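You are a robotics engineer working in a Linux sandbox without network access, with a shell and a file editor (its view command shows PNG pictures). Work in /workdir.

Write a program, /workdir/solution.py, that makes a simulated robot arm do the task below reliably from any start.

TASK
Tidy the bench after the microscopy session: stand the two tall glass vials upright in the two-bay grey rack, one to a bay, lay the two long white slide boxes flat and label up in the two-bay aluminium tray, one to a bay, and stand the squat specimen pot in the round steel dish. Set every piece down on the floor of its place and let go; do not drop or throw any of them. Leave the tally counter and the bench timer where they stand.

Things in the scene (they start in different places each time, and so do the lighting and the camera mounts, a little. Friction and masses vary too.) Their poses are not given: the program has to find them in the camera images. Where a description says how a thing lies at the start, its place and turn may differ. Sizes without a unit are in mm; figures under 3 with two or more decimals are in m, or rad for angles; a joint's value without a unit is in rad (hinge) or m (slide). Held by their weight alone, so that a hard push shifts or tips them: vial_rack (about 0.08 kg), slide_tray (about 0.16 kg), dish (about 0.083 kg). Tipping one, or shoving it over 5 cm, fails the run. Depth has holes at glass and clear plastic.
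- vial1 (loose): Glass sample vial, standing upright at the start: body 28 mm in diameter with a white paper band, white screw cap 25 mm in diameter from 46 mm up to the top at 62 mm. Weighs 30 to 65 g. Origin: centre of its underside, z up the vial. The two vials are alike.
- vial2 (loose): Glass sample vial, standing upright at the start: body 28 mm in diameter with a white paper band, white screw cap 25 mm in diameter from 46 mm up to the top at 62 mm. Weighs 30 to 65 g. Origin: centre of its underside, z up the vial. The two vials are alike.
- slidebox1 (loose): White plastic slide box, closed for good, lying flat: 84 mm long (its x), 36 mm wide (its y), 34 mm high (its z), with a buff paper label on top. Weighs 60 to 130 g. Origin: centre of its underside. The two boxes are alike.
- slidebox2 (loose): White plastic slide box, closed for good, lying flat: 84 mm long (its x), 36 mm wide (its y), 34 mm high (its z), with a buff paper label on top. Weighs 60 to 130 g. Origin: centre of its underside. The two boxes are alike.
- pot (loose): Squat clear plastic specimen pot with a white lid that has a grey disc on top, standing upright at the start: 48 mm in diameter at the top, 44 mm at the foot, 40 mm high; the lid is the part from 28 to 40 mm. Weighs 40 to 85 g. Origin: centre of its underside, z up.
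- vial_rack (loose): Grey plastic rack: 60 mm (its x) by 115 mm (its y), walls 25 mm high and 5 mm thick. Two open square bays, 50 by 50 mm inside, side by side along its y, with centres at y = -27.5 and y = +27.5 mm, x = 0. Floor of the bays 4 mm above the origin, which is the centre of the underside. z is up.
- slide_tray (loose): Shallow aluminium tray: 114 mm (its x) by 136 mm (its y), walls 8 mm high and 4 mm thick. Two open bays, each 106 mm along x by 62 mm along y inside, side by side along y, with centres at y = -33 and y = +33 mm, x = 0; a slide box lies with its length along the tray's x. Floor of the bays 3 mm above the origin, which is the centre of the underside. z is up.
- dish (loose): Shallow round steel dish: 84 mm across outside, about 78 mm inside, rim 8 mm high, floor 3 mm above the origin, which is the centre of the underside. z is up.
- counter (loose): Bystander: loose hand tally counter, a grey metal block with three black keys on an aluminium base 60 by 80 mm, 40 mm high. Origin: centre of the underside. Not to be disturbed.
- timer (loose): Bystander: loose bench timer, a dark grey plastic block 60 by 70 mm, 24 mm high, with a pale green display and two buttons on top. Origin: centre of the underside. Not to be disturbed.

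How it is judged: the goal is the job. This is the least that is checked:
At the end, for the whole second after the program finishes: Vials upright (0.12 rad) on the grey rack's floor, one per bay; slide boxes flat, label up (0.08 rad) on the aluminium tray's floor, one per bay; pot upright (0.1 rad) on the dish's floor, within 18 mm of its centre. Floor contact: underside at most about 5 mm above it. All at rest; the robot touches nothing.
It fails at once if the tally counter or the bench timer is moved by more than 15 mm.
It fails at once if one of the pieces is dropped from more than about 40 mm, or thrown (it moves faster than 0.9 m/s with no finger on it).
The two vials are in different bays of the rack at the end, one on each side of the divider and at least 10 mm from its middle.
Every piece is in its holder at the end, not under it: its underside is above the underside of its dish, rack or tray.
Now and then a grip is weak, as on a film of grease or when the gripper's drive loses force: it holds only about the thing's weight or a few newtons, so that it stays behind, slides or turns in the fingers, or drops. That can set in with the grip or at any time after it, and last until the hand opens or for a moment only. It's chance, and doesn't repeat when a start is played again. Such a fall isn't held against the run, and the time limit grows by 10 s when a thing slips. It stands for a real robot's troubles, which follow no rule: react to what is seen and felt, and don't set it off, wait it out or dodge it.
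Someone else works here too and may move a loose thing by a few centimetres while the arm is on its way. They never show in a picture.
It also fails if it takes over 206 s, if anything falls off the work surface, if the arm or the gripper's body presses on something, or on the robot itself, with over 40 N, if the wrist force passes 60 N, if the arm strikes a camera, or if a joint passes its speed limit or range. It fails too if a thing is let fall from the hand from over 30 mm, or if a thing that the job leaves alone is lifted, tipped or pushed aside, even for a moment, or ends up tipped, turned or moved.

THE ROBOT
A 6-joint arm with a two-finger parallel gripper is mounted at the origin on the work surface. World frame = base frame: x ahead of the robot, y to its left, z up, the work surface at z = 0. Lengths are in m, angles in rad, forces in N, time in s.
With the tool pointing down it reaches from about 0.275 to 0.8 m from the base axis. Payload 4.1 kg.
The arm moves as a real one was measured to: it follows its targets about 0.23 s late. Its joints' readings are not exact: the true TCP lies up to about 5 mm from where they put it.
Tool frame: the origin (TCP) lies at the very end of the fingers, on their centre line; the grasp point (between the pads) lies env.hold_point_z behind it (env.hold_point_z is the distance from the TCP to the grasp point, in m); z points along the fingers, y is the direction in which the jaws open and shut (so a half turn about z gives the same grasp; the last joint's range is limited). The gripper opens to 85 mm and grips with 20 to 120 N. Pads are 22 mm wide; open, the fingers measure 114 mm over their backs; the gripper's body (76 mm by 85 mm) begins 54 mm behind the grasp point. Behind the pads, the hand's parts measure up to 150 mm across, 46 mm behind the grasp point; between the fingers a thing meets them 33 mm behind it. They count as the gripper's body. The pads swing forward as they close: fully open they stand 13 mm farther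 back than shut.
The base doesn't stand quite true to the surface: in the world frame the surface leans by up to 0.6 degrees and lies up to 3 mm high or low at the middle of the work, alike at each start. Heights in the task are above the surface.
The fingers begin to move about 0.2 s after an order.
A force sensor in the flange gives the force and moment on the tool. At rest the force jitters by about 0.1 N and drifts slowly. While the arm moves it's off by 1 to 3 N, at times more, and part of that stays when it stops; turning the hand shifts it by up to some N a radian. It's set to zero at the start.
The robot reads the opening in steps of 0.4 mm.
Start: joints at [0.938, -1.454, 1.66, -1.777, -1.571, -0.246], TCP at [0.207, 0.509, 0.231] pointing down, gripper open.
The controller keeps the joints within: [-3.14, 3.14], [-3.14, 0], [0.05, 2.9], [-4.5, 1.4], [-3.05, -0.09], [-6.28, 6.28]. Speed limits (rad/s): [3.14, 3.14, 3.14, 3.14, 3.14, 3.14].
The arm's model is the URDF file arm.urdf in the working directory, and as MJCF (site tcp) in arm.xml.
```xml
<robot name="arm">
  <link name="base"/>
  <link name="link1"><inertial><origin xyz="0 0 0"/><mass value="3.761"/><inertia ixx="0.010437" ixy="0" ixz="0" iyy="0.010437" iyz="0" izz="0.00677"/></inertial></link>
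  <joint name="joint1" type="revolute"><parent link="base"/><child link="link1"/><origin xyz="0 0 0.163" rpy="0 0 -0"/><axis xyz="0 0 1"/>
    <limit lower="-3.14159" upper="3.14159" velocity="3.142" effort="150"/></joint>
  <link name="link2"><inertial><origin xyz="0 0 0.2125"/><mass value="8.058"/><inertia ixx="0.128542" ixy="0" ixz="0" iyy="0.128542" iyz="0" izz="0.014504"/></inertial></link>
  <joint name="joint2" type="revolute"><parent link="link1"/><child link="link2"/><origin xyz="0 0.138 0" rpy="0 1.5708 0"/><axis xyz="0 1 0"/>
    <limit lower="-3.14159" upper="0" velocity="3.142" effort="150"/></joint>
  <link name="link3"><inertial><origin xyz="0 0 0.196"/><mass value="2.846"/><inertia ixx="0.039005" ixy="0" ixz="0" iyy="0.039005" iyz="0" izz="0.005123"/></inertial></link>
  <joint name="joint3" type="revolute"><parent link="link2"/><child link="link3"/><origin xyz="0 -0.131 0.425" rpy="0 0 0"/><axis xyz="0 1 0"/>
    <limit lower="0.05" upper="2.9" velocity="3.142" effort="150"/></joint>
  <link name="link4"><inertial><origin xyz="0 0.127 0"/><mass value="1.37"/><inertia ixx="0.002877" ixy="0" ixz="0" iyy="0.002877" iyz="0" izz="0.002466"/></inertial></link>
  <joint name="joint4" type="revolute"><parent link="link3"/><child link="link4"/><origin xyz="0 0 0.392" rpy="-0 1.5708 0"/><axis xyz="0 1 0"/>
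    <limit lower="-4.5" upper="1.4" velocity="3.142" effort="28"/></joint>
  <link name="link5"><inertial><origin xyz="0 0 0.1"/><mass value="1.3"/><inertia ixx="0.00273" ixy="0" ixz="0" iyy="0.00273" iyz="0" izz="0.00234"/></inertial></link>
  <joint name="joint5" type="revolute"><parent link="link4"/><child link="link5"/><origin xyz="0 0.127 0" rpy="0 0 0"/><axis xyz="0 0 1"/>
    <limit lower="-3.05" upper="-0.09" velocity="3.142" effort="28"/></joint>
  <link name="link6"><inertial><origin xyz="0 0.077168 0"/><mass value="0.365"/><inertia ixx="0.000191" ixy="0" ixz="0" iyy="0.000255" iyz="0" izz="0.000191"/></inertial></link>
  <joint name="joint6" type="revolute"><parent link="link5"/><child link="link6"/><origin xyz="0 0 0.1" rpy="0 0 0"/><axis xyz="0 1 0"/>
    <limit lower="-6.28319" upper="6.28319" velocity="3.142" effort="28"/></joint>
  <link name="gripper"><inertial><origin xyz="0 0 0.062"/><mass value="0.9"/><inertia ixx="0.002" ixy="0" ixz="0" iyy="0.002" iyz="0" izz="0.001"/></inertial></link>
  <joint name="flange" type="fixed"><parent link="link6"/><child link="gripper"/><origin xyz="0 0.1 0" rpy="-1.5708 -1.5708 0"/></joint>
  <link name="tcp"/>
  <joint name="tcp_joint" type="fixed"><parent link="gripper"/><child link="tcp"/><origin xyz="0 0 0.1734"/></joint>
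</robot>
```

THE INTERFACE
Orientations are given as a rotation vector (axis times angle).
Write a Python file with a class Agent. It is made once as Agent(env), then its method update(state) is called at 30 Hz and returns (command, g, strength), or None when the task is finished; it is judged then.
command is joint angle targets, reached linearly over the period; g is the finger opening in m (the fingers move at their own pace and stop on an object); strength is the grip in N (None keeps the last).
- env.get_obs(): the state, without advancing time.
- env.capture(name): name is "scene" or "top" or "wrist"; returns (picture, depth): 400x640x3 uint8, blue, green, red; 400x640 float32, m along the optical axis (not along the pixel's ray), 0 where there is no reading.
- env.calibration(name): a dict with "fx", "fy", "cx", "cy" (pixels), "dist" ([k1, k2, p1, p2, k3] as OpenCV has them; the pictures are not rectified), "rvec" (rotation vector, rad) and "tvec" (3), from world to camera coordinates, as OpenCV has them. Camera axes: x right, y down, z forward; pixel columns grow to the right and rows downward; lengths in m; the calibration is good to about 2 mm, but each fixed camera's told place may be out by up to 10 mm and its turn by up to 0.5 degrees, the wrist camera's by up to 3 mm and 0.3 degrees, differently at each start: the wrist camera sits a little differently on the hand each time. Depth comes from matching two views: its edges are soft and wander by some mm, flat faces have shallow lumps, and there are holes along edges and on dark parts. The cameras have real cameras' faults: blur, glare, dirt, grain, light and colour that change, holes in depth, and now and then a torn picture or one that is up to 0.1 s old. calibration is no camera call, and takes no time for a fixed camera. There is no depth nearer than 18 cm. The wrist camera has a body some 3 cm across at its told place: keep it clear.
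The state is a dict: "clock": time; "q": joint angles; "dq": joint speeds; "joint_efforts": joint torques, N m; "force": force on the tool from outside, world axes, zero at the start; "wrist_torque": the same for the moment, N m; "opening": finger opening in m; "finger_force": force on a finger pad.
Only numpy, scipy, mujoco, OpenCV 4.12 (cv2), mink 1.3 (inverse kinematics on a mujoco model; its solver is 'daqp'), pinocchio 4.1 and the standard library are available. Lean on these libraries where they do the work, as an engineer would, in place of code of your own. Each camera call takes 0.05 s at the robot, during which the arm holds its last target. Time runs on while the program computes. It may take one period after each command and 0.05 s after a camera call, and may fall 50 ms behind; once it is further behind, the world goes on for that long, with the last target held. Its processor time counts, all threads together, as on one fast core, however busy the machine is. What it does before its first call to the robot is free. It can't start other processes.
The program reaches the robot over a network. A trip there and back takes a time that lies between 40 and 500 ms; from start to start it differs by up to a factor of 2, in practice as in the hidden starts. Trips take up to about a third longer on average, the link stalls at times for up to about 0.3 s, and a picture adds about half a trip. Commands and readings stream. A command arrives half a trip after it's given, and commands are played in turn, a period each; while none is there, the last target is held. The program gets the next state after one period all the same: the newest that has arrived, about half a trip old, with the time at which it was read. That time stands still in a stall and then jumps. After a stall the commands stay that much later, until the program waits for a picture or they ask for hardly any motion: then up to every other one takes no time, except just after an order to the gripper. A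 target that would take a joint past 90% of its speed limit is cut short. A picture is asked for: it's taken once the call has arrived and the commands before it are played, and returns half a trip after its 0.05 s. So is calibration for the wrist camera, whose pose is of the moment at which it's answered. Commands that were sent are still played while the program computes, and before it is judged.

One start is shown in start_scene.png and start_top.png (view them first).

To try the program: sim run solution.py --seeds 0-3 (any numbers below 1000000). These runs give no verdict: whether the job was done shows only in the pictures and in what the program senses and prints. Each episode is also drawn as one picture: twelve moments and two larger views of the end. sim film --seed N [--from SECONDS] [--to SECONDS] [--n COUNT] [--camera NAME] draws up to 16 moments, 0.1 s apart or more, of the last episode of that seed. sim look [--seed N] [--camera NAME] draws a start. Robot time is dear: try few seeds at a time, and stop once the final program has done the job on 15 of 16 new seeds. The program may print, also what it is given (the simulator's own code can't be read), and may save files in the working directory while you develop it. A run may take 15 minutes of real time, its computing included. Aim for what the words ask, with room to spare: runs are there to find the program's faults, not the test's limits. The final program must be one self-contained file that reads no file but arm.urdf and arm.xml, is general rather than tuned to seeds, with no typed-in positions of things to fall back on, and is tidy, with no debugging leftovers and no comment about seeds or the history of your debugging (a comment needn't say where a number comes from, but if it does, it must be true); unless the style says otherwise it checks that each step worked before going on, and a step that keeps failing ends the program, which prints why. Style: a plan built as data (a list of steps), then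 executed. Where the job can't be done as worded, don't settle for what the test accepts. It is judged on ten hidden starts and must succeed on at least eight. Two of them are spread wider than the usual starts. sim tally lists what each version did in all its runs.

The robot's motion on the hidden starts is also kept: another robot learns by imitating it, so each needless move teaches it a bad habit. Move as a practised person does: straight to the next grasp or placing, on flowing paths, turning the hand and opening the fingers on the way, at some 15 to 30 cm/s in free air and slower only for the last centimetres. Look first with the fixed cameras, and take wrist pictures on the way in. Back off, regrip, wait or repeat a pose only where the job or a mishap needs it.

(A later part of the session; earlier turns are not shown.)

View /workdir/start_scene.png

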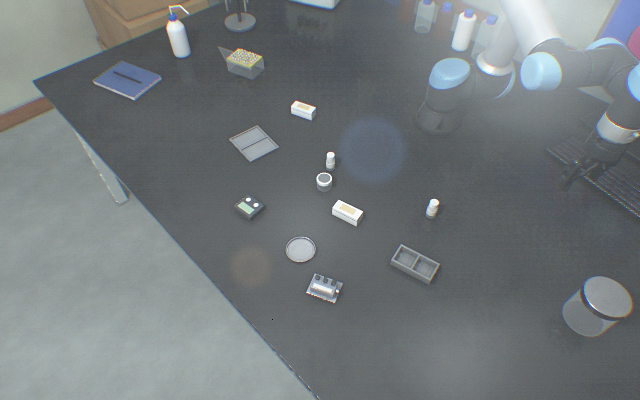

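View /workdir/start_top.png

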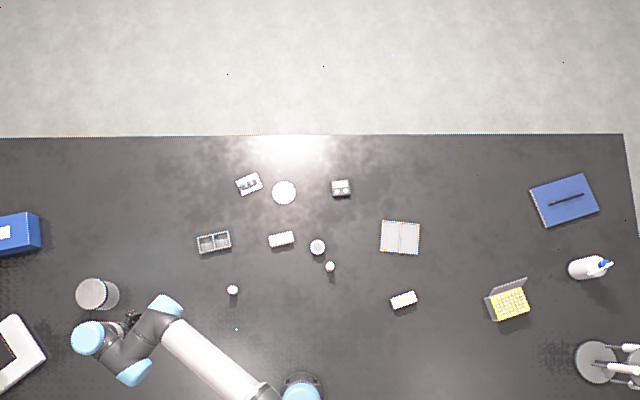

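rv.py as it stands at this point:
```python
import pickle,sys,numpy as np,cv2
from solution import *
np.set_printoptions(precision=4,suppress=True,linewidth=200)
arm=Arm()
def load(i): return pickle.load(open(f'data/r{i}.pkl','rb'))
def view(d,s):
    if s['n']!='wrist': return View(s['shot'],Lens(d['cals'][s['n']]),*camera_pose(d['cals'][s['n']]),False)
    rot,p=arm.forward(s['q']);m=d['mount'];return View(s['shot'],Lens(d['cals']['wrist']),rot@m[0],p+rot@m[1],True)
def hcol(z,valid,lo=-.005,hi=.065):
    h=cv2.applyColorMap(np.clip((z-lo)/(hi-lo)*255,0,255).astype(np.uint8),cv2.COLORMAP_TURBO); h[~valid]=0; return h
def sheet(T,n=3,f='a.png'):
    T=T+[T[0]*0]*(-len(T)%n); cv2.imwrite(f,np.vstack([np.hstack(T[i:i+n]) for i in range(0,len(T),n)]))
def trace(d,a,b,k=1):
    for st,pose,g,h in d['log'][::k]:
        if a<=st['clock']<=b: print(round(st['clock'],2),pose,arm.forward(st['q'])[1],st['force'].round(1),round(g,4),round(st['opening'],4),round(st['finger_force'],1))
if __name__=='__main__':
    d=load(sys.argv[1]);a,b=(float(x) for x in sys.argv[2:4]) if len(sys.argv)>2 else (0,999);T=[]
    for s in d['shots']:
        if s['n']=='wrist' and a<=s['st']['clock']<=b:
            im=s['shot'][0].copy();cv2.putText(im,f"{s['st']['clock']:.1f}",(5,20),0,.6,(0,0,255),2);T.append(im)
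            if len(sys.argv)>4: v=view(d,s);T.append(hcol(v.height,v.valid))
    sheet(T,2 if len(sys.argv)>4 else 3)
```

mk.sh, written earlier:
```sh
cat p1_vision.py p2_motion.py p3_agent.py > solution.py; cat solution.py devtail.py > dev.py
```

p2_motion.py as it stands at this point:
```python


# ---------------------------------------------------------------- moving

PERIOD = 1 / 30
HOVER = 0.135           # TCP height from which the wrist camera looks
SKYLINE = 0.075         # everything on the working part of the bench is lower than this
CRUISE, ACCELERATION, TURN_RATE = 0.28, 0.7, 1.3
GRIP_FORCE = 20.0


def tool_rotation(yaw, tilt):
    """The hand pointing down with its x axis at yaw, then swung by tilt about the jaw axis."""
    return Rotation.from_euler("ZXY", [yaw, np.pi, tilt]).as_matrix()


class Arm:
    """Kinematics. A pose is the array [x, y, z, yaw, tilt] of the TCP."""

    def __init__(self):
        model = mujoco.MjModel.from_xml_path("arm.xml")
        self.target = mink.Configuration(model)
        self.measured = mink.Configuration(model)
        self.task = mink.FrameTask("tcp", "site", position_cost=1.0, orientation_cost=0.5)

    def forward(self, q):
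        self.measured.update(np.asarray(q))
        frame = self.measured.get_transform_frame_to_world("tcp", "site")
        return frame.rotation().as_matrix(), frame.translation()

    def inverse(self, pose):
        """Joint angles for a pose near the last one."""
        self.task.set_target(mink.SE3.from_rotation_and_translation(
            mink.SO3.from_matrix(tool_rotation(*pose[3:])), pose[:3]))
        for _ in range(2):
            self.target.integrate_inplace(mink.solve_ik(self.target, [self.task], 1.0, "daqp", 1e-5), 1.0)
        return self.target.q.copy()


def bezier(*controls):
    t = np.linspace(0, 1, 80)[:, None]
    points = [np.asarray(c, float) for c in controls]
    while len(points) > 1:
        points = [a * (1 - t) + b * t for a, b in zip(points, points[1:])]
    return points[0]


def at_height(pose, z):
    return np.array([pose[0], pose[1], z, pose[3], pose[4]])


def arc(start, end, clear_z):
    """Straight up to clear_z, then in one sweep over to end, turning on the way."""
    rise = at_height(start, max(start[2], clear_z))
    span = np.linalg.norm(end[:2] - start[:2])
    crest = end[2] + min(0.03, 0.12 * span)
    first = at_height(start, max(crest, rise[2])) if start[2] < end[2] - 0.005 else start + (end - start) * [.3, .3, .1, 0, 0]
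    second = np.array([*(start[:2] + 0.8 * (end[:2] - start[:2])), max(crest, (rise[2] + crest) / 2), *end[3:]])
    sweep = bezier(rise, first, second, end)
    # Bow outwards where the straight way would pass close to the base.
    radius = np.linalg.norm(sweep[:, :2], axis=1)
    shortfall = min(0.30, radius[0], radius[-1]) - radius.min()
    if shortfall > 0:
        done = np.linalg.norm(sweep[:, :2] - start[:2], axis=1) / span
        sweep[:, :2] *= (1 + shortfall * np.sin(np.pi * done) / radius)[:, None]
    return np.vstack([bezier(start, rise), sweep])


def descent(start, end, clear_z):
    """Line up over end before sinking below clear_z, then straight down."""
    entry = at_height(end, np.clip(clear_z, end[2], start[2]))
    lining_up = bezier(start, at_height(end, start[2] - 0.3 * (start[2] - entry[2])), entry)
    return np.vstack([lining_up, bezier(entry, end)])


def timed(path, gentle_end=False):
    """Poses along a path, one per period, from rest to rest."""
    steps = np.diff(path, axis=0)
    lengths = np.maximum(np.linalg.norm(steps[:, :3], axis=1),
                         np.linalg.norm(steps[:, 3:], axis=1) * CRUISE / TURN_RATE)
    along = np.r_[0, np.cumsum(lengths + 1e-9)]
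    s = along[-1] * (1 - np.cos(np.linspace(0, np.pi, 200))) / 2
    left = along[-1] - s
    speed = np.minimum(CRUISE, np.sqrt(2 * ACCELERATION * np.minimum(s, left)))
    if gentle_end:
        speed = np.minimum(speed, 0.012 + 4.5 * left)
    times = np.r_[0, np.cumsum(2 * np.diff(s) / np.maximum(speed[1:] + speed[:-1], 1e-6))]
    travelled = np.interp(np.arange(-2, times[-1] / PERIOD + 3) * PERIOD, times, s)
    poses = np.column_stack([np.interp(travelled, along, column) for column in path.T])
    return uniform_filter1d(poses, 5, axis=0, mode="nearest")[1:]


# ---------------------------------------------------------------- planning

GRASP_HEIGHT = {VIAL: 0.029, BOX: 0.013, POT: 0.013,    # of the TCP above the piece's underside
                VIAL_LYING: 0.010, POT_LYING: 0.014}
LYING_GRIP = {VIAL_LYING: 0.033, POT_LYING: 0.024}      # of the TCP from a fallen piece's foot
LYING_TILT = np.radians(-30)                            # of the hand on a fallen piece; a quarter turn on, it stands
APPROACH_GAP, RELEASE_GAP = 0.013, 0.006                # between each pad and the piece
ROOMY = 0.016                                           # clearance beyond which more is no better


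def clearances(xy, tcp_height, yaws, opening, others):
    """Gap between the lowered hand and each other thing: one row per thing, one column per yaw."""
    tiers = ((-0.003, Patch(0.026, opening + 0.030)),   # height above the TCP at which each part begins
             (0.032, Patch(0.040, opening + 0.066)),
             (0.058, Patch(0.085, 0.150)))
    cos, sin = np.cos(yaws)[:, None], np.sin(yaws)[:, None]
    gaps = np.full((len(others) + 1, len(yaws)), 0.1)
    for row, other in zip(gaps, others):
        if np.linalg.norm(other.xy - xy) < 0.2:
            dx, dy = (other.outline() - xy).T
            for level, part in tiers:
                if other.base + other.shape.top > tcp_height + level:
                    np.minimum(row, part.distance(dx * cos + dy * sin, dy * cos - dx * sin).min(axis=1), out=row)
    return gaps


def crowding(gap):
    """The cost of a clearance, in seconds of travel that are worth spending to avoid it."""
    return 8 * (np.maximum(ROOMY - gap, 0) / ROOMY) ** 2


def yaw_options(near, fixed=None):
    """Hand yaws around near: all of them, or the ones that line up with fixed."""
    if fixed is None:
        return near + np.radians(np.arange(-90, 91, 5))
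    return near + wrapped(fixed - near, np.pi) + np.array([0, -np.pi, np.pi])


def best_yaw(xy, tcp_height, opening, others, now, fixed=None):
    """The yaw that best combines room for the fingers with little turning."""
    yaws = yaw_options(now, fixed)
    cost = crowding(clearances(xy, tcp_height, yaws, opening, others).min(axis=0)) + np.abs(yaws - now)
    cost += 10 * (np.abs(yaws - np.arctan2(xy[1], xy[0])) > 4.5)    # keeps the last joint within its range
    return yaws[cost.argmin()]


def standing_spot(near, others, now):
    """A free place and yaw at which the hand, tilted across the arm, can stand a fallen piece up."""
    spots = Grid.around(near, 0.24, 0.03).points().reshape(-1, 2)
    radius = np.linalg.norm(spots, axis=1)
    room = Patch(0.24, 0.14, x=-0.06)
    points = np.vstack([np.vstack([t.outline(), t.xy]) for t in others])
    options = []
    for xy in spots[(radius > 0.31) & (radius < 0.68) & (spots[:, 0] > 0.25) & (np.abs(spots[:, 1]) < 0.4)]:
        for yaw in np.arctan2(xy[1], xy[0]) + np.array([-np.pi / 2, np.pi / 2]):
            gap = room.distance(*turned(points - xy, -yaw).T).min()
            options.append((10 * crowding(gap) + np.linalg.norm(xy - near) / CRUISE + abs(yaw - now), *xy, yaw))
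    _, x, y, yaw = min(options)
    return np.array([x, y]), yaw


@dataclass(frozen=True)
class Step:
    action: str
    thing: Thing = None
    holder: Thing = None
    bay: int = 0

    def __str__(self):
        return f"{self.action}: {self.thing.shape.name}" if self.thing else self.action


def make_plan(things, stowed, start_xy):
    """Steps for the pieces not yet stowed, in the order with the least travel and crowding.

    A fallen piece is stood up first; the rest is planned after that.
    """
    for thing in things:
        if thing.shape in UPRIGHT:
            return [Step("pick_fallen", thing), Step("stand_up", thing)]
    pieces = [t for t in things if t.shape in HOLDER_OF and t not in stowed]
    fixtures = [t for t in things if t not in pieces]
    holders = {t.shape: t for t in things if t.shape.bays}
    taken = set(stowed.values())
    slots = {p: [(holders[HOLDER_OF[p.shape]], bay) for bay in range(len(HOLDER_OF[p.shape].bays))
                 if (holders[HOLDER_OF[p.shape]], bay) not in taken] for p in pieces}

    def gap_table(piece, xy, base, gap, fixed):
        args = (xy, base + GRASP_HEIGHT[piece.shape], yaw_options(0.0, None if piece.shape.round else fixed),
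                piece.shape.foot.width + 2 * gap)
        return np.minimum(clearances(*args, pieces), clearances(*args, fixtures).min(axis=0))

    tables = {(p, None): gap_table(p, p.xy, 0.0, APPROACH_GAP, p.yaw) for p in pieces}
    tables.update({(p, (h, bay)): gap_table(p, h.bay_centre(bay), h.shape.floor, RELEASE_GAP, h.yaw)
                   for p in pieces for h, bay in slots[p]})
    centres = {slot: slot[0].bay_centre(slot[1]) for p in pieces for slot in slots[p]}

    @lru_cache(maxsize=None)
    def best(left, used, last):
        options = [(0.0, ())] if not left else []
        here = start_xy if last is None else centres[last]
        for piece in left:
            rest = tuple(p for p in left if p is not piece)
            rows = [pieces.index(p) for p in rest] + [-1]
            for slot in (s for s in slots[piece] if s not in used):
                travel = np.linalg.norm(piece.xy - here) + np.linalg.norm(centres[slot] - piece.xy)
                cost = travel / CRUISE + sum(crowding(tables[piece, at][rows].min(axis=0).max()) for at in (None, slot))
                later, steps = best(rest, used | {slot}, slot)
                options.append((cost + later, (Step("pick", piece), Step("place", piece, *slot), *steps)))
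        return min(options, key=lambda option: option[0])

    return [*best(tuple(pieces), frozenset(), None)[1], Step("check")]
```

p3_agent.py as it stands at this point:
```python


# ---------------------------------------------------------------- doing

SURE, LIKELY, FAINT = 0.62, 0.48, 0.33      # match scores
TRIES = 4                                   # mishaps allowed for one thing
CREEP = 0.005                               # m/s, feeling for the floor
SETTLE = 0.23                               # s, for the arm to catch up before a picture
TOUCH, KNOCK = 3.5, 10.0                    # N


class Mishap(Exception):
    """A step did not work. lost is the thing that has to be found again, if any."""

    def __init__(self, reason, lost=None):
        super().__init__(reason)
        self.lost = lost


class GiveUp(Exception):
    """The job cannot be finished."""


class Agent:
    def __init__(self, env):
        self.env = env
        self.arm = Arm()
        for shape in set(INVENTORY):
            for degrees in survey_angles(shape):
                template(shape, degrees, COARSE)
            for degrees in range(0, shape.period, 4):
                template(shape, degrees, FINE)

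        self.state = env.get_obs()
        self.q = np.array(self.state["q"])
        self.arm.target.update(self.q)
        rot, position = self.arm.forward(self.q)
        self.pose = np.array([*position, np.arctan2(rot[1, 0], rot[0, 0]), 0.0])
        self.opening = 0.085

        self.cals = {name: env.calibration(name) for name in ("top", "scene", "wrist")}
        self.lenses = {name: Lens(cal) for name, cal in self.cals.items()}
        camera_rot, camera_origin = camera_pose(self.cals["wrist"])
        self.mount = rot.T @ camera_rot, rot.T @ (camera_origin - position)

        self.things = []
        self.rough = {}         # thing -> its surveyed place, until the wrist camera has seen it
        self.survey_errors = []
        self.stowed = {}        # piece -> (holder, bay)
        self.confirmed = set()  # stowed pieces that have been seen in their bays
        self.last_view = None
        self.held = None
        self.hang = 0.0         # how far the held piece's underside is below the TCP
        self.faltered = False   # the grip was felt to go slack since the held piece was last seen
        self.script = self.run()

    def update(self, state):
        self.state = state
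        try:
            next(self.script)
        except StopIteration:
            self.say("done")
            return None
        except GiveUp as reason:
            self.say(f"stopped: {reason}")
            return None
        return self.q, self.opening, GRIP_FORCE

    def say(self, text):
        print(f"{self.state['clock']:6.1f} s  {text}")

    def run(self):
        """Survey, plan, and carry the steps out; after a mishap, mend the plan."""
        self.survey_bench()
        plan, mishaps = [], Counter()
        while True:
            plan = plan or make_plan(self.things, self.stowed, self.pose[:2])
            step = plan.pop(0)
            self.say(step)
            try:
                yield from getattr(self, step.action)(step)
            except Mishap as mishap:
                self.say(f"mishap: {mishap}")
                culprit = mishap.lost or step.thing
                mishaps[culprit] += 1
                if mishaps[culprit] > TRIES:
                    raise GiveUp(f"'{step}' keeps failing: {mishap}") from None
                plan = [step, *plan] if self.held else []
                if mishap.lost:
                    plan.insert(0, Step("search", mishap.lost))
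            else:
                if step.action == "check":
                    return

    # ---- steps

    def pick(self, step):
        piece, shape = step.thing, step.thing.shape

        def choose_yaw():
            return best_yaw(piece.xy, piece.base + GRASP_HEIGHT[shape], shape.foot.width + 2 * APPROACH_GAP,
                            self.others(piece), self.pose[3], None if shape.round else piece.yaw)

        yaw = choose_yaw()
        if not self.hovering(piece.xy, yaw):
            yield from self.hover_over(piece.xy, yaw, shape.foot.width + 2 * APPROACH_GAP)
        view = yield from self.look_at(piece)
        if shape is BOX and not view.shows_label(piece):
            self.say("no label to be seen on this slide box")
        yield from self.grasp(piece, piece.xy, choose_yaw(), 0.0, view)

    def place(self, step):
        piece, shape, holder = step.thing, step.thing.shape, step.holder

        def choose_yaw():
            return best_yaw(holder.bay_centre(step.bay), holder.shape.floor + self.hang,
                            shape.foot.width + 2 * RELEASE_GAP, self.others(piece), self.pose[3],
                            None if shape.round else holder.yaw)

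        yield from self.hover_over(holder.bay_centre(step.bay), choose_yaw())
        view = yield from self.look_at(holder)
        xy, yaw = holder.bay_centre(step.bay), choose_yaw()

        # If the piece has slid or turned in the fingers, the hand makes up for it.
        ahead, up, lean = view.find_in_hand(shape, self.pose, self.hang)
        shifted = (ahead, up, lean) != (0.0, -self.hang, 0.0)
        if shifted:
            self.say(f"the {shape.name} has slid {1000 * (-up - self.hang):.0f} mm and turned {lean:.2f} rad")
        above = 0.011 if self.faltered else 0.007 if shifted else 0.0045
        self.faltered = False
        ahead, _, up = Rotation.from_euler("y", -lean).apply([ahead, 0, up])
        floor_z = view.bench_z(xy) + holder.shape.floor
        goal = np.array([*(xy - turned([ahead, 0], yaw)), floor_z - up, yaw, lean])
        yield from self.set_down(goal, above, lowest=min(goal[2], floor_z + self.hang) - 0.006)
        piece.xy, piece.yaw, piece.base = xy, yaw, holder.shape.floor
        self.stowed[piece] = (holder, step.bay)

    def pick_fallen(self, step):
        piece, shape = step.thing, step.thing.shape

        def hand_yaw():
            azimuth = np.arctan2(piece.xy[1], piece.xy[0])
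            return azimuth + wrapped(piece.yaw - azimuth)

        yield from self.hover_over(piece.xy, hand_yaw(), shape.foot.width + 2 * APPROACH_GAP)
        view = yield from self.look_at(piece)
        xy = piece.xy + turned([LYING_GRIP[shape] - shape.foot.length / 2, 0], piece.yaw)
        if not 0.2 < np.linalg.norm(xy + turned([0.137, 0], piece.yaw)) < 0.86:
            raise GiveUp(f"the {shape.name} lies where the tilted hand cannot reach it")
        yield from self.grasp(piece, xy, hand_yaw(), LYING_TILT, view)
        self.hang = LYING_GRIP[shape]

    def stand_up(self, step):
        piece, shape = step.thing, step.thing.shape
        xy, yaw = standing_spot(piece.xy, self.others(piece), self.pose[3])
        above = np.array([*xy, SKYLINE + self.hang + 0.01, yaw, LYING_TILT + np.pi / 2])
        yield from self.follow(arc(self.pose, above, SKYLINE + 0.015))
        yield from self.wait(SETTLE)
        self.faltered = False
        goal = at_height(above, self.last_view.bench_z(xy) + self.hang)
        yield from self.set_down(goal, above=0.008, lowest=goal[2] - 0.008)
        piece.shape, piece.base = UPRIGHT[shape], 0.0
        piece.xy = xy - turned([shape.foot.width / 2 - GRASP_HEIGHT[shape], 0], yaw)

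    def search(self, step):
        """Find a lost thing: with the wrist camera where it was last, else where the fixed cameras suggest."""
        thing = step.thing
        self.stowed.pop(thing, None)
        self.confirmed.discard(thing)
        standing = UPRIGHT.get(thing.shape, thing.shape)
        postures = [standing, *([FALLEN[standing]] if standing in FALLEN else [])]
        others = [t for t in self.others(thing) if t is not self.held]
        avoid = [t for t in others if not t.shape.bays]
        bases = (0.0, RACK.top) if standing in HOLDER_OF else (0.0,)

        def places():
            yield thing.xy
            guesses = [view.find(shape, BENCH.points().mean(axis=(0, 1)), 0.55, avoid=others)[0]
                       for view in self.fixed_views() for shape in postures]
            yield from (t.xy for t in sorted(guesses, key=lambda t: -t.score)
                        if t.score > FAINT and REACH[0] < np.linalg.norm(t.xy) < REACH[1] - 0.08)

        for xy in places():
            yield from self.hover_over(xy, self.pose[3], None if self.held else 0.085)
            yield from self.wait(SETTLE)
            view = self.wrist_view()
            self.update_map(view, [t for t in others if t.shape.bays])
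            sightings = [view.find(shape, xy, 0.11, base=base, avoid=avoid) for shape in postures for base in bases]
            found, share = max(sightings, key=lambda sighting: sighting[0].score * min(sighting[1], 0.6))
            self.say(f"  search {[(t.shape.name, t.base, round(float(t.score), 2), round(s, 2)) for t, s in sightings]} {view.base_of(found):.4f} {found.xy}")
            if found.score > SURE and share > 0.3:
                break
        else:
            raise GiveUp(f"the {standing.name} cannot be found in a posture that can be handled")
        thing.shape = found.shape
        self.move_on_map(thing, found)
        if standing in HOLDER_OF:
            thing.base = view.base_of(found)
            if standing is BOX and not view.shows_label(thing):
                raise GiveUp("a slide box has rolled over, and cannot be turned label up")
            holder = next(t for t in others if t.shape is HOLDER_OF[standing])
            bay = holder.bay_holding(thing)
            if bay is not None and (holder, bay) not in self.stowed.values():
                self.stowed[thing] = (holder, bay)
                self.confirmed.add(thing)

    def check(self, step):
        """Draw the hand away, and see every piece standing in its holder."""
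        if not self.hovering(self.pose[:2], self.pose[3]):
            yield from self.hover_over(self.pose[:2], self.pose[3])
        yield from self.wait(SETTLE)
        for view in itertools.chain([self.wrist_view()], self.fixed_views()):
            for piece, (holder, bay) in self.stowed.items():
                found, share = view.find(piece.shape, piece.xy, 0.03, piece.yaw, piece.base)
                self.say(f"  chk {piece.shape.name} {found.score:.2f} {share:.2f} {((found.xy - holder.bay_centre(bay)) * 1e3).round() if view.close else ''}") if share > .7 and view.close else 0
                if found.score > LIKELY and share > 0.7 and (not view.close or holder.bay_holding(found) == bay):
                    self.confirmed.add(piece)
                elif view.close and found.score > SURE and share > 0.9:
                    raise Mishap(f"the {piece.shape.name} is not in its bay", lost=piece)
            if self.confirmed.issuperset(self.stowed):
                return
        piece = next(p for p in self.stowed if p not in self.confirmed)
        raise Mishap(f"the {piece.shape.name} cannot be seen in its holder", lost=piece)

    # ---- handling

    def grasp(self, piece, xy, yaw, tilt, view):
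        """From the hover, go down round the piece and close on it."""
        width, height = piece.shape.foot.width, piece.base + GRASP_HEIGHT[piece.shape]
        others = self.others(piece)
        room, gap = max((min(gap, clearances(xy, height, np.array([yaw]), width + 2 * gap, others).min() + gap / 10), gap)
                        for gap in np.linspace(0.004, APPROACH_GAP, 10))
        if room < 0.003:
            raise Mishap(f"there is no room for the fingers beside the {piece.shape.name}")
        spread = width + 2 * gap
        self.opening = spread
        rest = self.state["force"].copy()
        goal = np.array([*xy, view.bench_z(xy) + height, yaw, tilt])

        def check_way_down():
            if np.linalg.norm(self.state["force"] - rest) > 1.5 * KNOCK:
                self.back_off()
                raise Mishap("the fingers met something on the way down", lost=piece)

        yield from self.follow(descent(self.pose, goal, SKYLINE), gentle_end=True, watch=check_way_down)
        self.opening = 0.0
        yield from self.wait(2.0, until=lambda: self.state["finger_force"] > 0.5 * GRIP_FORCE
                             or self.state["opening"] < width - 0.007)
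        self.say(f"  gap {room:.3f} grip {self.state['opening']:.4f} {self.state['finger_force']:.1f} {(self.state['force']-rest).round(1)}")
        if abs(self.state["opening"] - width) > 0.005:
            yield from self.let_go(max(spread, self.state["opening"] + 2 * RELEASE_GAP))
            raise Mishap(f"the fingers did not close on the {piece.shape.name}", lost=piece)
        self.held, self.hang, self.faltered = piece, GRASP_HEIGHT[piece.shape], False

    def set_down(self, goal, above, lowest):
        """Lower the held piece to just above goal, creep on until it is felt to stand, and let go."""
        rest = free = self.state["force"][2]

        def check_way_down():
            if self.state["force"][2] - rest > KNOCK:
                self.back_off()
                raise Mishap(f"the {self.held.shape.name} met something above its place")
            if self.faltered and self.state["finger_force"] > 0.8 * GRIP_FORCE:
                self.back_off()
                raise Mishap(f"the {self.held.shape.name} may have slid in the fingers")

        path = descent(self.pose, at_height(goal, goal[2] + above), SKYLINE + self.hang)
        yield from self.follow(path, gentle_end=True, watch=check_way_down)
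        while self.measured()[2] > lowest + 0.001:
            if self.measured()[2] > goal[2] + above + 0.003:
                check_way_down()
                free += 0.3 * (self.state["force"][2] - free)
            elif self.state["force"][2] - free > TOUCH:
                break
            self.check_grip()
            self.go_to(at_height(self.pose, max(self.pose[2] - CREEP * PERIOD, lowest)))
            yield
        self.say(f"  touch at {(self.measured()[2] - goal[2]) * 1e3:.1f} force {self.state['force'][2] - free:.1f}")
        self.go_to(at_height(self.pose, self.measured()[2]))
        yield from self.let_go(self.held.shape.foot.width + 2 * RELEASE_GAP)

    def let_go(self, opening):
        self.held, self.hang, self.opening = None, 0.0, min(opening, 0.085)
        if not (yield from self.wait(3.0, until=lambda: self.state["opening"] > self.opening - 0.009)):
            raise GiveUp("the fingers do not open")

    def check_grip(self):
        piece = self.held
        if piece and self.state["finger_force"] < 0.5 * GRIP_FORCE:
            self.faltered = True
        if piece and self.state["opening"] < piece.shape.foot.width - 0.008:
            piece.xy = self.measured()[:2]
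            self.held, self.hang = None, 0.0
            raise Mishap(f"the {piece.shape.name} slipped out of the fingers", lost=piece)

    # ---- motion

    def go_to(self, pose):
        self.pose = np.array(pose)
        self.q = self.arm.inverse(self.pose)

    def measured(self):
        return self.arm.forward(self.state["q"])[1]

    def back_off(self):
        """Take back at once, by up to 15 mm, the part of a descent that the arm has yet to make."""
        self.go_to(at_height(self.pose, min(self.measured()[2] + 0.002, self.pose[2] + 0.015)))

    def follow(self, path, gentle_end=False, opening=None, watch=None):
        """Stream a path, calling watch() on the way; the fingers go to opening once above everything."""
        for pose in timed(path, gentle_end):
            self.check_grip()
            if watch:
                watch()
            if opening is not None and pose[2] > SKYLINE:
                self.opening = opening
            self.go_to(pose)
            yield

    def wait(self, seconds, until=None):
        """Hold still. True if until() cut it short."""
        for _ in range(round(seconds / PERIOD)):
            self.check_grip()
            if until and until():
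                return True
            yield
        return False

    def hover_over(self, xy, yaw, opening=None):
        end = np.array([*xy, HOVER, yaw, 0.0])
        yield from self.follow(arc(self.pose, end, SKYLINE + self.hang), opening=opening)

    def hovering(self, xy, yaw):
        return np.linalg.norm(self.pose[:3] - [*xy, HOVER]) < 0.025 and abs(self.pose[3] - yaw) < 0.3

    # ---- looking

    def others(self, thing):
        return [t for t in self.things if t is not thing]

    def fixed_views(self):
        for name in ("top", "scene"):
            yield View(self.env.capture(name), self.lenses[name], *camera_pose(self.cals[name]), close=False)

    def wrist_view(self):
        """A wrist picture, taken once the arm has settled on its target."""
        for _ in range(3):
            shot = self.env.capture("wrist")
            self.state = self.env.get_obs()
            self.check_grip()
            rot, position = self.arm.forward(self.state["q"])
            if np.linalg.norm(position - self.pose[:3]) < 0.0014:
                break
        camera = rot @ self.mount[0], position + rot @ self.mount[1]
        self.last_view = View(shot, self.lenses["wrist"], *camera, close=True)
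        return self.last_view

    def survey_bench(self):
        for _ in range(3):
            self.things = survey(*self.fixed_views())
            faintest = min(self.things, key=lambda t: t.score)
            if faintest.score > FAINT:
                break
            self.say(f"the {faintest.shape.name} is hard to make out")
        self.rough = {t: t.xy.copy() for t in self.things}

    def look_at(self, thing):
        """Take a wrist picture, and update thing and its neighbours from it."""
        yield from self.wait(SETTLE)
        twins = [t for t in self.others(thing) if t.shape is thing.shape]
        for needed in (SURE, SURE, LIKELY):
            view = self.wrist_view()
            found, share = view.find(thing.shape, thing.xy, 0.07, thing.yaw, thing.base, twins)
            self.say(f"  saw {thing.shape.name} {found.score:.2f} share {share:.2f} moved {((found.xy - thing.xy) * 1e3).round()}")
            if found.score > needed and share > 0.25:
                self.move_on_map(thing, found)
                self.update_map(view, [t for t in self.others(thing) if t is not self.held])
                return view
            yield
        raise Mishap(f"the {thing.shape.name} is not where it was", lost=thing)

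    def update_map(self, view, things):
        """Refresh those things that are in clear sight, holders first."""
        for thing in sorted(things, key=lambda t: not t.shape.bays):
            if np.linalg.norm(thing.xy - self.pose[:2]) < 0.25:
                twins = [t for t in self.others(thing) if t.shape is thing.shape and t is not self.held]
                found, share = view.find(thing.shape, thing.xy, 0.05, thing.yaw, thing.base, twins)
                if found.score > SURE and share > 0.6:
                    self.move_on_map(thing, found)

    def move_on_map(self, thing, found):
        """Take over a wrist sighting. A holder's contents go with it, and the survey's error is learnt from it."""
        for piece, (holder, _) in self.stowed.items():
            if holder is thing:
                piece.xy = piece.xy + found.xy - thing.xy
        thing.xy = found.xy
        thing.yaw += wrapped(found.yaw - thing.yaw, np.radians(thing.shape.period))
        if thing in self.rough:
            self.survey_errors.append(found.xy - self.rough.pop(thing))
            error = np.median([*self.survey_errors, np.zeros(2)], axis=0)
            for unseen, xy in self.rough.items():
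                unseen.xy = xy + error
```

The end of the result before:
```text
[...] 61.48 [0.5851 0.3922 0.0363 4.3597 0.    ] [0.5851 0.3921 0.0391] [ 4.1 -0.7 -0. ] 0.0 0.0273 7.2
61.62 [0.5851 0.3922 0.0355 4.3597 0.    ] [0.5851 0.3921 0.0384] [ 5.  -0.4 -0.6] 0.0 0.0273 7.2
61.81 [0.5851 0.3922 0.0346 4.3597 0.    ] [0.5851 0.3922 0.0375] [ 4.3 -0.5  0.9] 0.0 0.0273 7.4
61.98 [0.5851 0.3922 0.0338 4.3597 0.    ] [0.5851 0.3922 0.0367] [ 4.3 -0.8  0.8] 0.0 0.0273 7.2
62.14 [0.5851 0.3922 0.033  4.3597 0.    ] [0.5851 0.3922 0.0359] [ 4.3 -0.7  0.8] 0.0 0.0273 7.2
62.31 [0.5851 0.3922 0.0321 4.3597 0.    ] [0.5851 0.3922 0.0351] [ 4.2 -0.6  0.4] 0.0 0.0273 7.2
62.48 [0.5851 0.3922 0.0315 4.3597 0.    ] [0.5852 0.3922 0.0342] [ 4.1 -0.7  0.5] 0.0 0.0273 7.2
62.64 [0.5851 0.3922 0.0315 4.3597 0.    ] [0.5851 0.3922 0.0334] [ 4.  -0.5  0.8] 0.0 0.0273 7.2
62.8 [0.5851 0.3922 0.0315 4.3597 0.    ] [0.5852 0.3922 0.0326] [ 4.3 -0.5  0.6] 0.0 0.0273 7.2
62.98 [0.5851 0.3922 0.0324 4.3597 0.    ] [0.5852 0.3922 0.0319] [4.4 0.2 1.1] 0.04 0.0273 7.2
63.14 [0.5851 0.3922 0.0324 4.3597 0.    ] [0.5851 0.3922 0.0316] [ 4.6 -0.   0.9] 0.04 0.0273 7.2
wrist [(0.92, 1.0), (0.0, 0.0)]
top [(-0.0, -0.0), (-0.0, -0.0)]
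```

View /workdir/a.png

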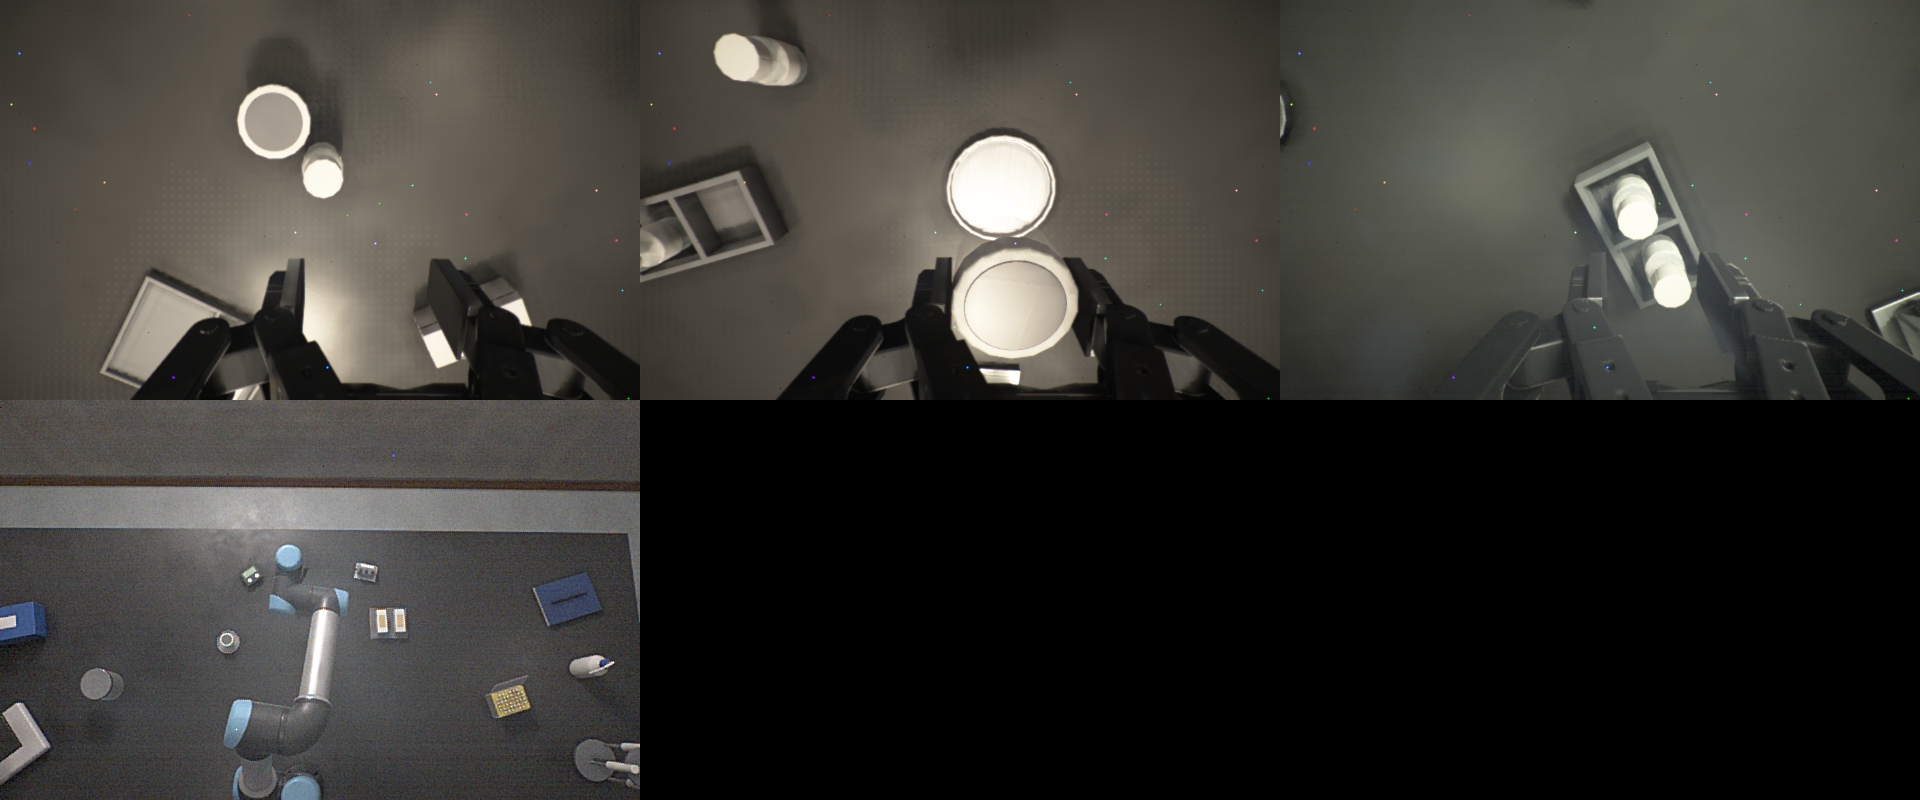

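```bash
cd /workdir; python - <<'E'
s=open('p2_motion.py').read()
s=s.replace("LYING_GRIP = {","CAP_HEIGHT = 0.047                                      # the same for a hemmed-in vial, taken by its cap\nLYING_GRIP = {")
s=s.replace('''room for the fingers with little turning."""''','''room for the fingers with little turning, and its cost."""''').replace("return yaws[cost.argmin()]","return yaws[cost.argmin()], cost.min()")
open('p2_motion.py','w').write(s)
s=open('p3_agent.py').read()
a=s.index("        def choose_yaw():\n            return best_yaw(piece.xy"); b=s.index("    def place(")
s=s[:a]+'''        def choose_grasp():
            options = []
            for hang, penalty in [(GRASP_HEIGHT[shape], 0.0)] + [(CAP_HEIGHT, 2.0)] * (shape is VIAL):
                yaw, cost = best_yaw(piece.xy, piece.base + hang, shape.foot.width + 2 * APPROACH_GAP,
                                     self.others(piece), self.pose[3], None if shape.round else piece.yaw)
                options.append((cost + penalty, yaw, hang))
            return min(options)[1:]

        yaw, _ = choose_grasp()
        if not self.hovering(piece.xy, yaw):
            yield from self.hover_over(piece.xy, yaw, shape.foot.width + 2 * APPROACH_GAP)
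        view = yield from self.look_at(piece)
        if shape is BOX and not view.shows_label(piece):
            self.say("no label to be seen on this slide box")
        yaw, hang = choose_grasp()
        yield from self.grasp(piece, np.array([*piece.xy, piece.base + hang, yaw, 0.0]), view)
        self.hang = hang

'''+s[b:]
s=s.replace("None if shape.round else holder.yaw)\n","None if shape.round else holder.yaw)[0]\n")
s=s.replace("self.grasp(piece, xy, hand_yaw(), LYING_TILT, view)","self.grasp(piece, np.array([*xy, piece.base + GRASP_HEIGHT[shape], hand_yaw(), LYING_TILT]), view)")
a=s.index("    def grasp("); b=s.index("        def check_way_down():\n            if np.linalg")
s=s[:a]+'''    def grasp(self, piece, pose, view):
        """From the hover, go down round the piece and close on it. pose gives its height above the bench."""
        width, others = piece.shape.foot.width, self.others(piece)

        def margin(gap):
            return min(gap, clearances(pose[:2], pose[2], pose[3:4], width + 2 * gap, others).min() + gap / 10)

        gap = max(np.linspace(0.004, APPROACH_GAP, 10), key=margin)
        if margin(gap) < (0.001 if self.mishaps[piece] else 0.006):
            raise Mishap(f"there is little room for the fingers beside the {piece.shape.name}")
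        self.opening = spread = width + 2 * gap
        goal = at_height(pose, view.bench_z(pose[:2]) + pose[2])
        rest = self.state["force"].copy()

'''+s[b:]
s=s.replace("gap {room:.3f}","gap {margin(gap):.3f} h {pose[2]:.3f}")
s=s.replace("self.held, self.hang, self.faltered = piece, GRASP_HEIGHT[piece.shape], False","self.held, self.faltered = piece, False")
s=s.replace("plan, mishaps = [], Counter()","plan = []").replace("                mishaps[culprit]","                self.mishaps[culprit]").replace("if mishaps[culprit]","if self.mishaps[culprit]")
s=s.replace("        self.last_view = None\n","        self.mishaps = Counter()\n        self.last_view = None\n        self.moved = True       # since last_view was taken\n")
s=s.replace("        self.pose = np.array(pose)\n","        self.pose, self.moved = np.array(pose), True\n")
s=s.replace("        self.last_view = View(shot, self.lenses[\"wrist\"], *camera, close=True)","        self.last_view, self.moved = View(shot, self.lenses[\"wrist\"], *camera, close=True), False")
s=s.replace('''        yield from self.wait(SETTLE)
        twins =''','''        view = yield from self.settled_view()
        twins =''').replace('''            view = self.wrist_view()
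            found, share = view.find(thing.shape, thing.xy, 0.07''','''            found, share = view.find(thing.shape, thing.xy, 0.07''')
s=s.replace('''        for needed in (SURE, SURE, LIKELY):
''','''        for attempt, needed in enumerate((SURE, SURE, LIKELY)):
            if attempt:
                view = self.wrist_view()
''')
s=s.replace('''            yield from self.wait(SETTLE)
            view = self.wrist_view()
''','''            view = yield from self.settled_view()
''')
s=s.replace('''        yield from self.wait(SETTLE)
        for view in itertools.chain([self.wrist_view()], self.fixed_views()):''','''        close_up = yield from self.settled_view()
        for view in itertools.chain([close_up], self.fixed_views()):''')
s=s.replace('''    def survey_bench(''','''    def settled_view(self):
        """The wrist view from here; a new picture only if the arm has moved since the last."""
        if self.moved:
            yield from self.wait(SETTLE)
            self.wrist_view()
        return self.last_view

    def survey_bench(''')
s=s.replace('"""A wrist picture, taken once the arm has settled on its target."""','"""A wrist picture, taken again if the arm had not yet settled on its target."""')
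s=s.replace("self.hover_over(self.pose[:2], self.pose[3])\n","self.hover_over(self.pose[:2], self.pose[3], 0.085)\n")
s=s.replace('''            yield from self.hover_over(xy, self.pose[3], None if self.held else 0.085)''','''            yield from self.hover_over(xy, self.pose[3] + turn, None if self.held else 0.085)
            turn = 0.0''').replace('''        def places():''','''        turn = wrapped(thing.yaw - self.pose[3], np.pi) if standing is BOX else 0.0

        def places():''').replace("else (0.0,)\n\n        turn","else (0.0,)\n        turn")
s=s.replace('''            piece.xy = self.measured()[:2]
''','''            rot, position = self.arm.forward(self.state["q"])
            piece.xy, piece.yaw = position[:2], np.arctan2(rot[1, 0], rot[0, 0])
''')
s=s.replace('''                    self.move_on_map(thing, found)

    def move''','''                    self.move_on_map(thing, found)
                    if thing in self.stowed and self.stowed[thing][0].bay_holding(thing) == self.stowed[thing][1]:
                        self.confirmed.add(thing)

    def move''')
open('p3_agent.py','w').write(s)
E
sh mk.sh; python - <<'E'
from rv import *
d=load('aec1')
for s in d['shots'][-5:]:
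    print(s['n'],s['st']['clock'],[ (round(float(t.score),2),round(sh,2)) for t,sh in [view(d,s).find(VIAL,xy,.03,0,b) for n,xy,y,b in s['things'] if n=='vial']])
d=load('9c70');t=np.array([l[0]['clock'] for l in d['log']]);P=np.array([arm.forward(l[0]['q'])[1] for l in d['log']]);C=np.array([l[1] for l in d['log']])
k=np.r_[True,np.diff(t)>.01];t,P=t[k],P[k];v=np.linalg.norm(np.diff(P,axis=0),axis=1)/np.diff(t)
im=np.full((900,1800,3),255,np.uint8)
def pl(x,y,c): cv2.polylines(im,[np.c_[x,y].astype(np.int32)],False,c,1,cv2.LINE_AA)
pl(t[1:]*33,300-v*900,(0,0,255));pl(t*33,300-P[:,2]*1200,(255,0,0));pl([0,1800],[300-270]*2,(0,200,0));pl([0,1800],[300-135]*2,(0,200,0))
pl(900-P[:,1]*1700,850-P[:,2]*1700,(0,0,0));cv2.imwrite('a.png',im)
E
```

View /workdir/a.png

```text
wrist 56.1583 [(0.92, 1.0), (0.0, 0.0)]
top 56.7083 [(-0.0, -0.0), (-0.0, -0.0)]
scene 57.2583 [(0.62, 1.0), (0.81, -0.0)]
wrist 58.7417 [(0.99, 1.0), (0.93, 1.0)]
wrist 59.7 [(0.99, 1.0), (0.92, 1.0)]
```

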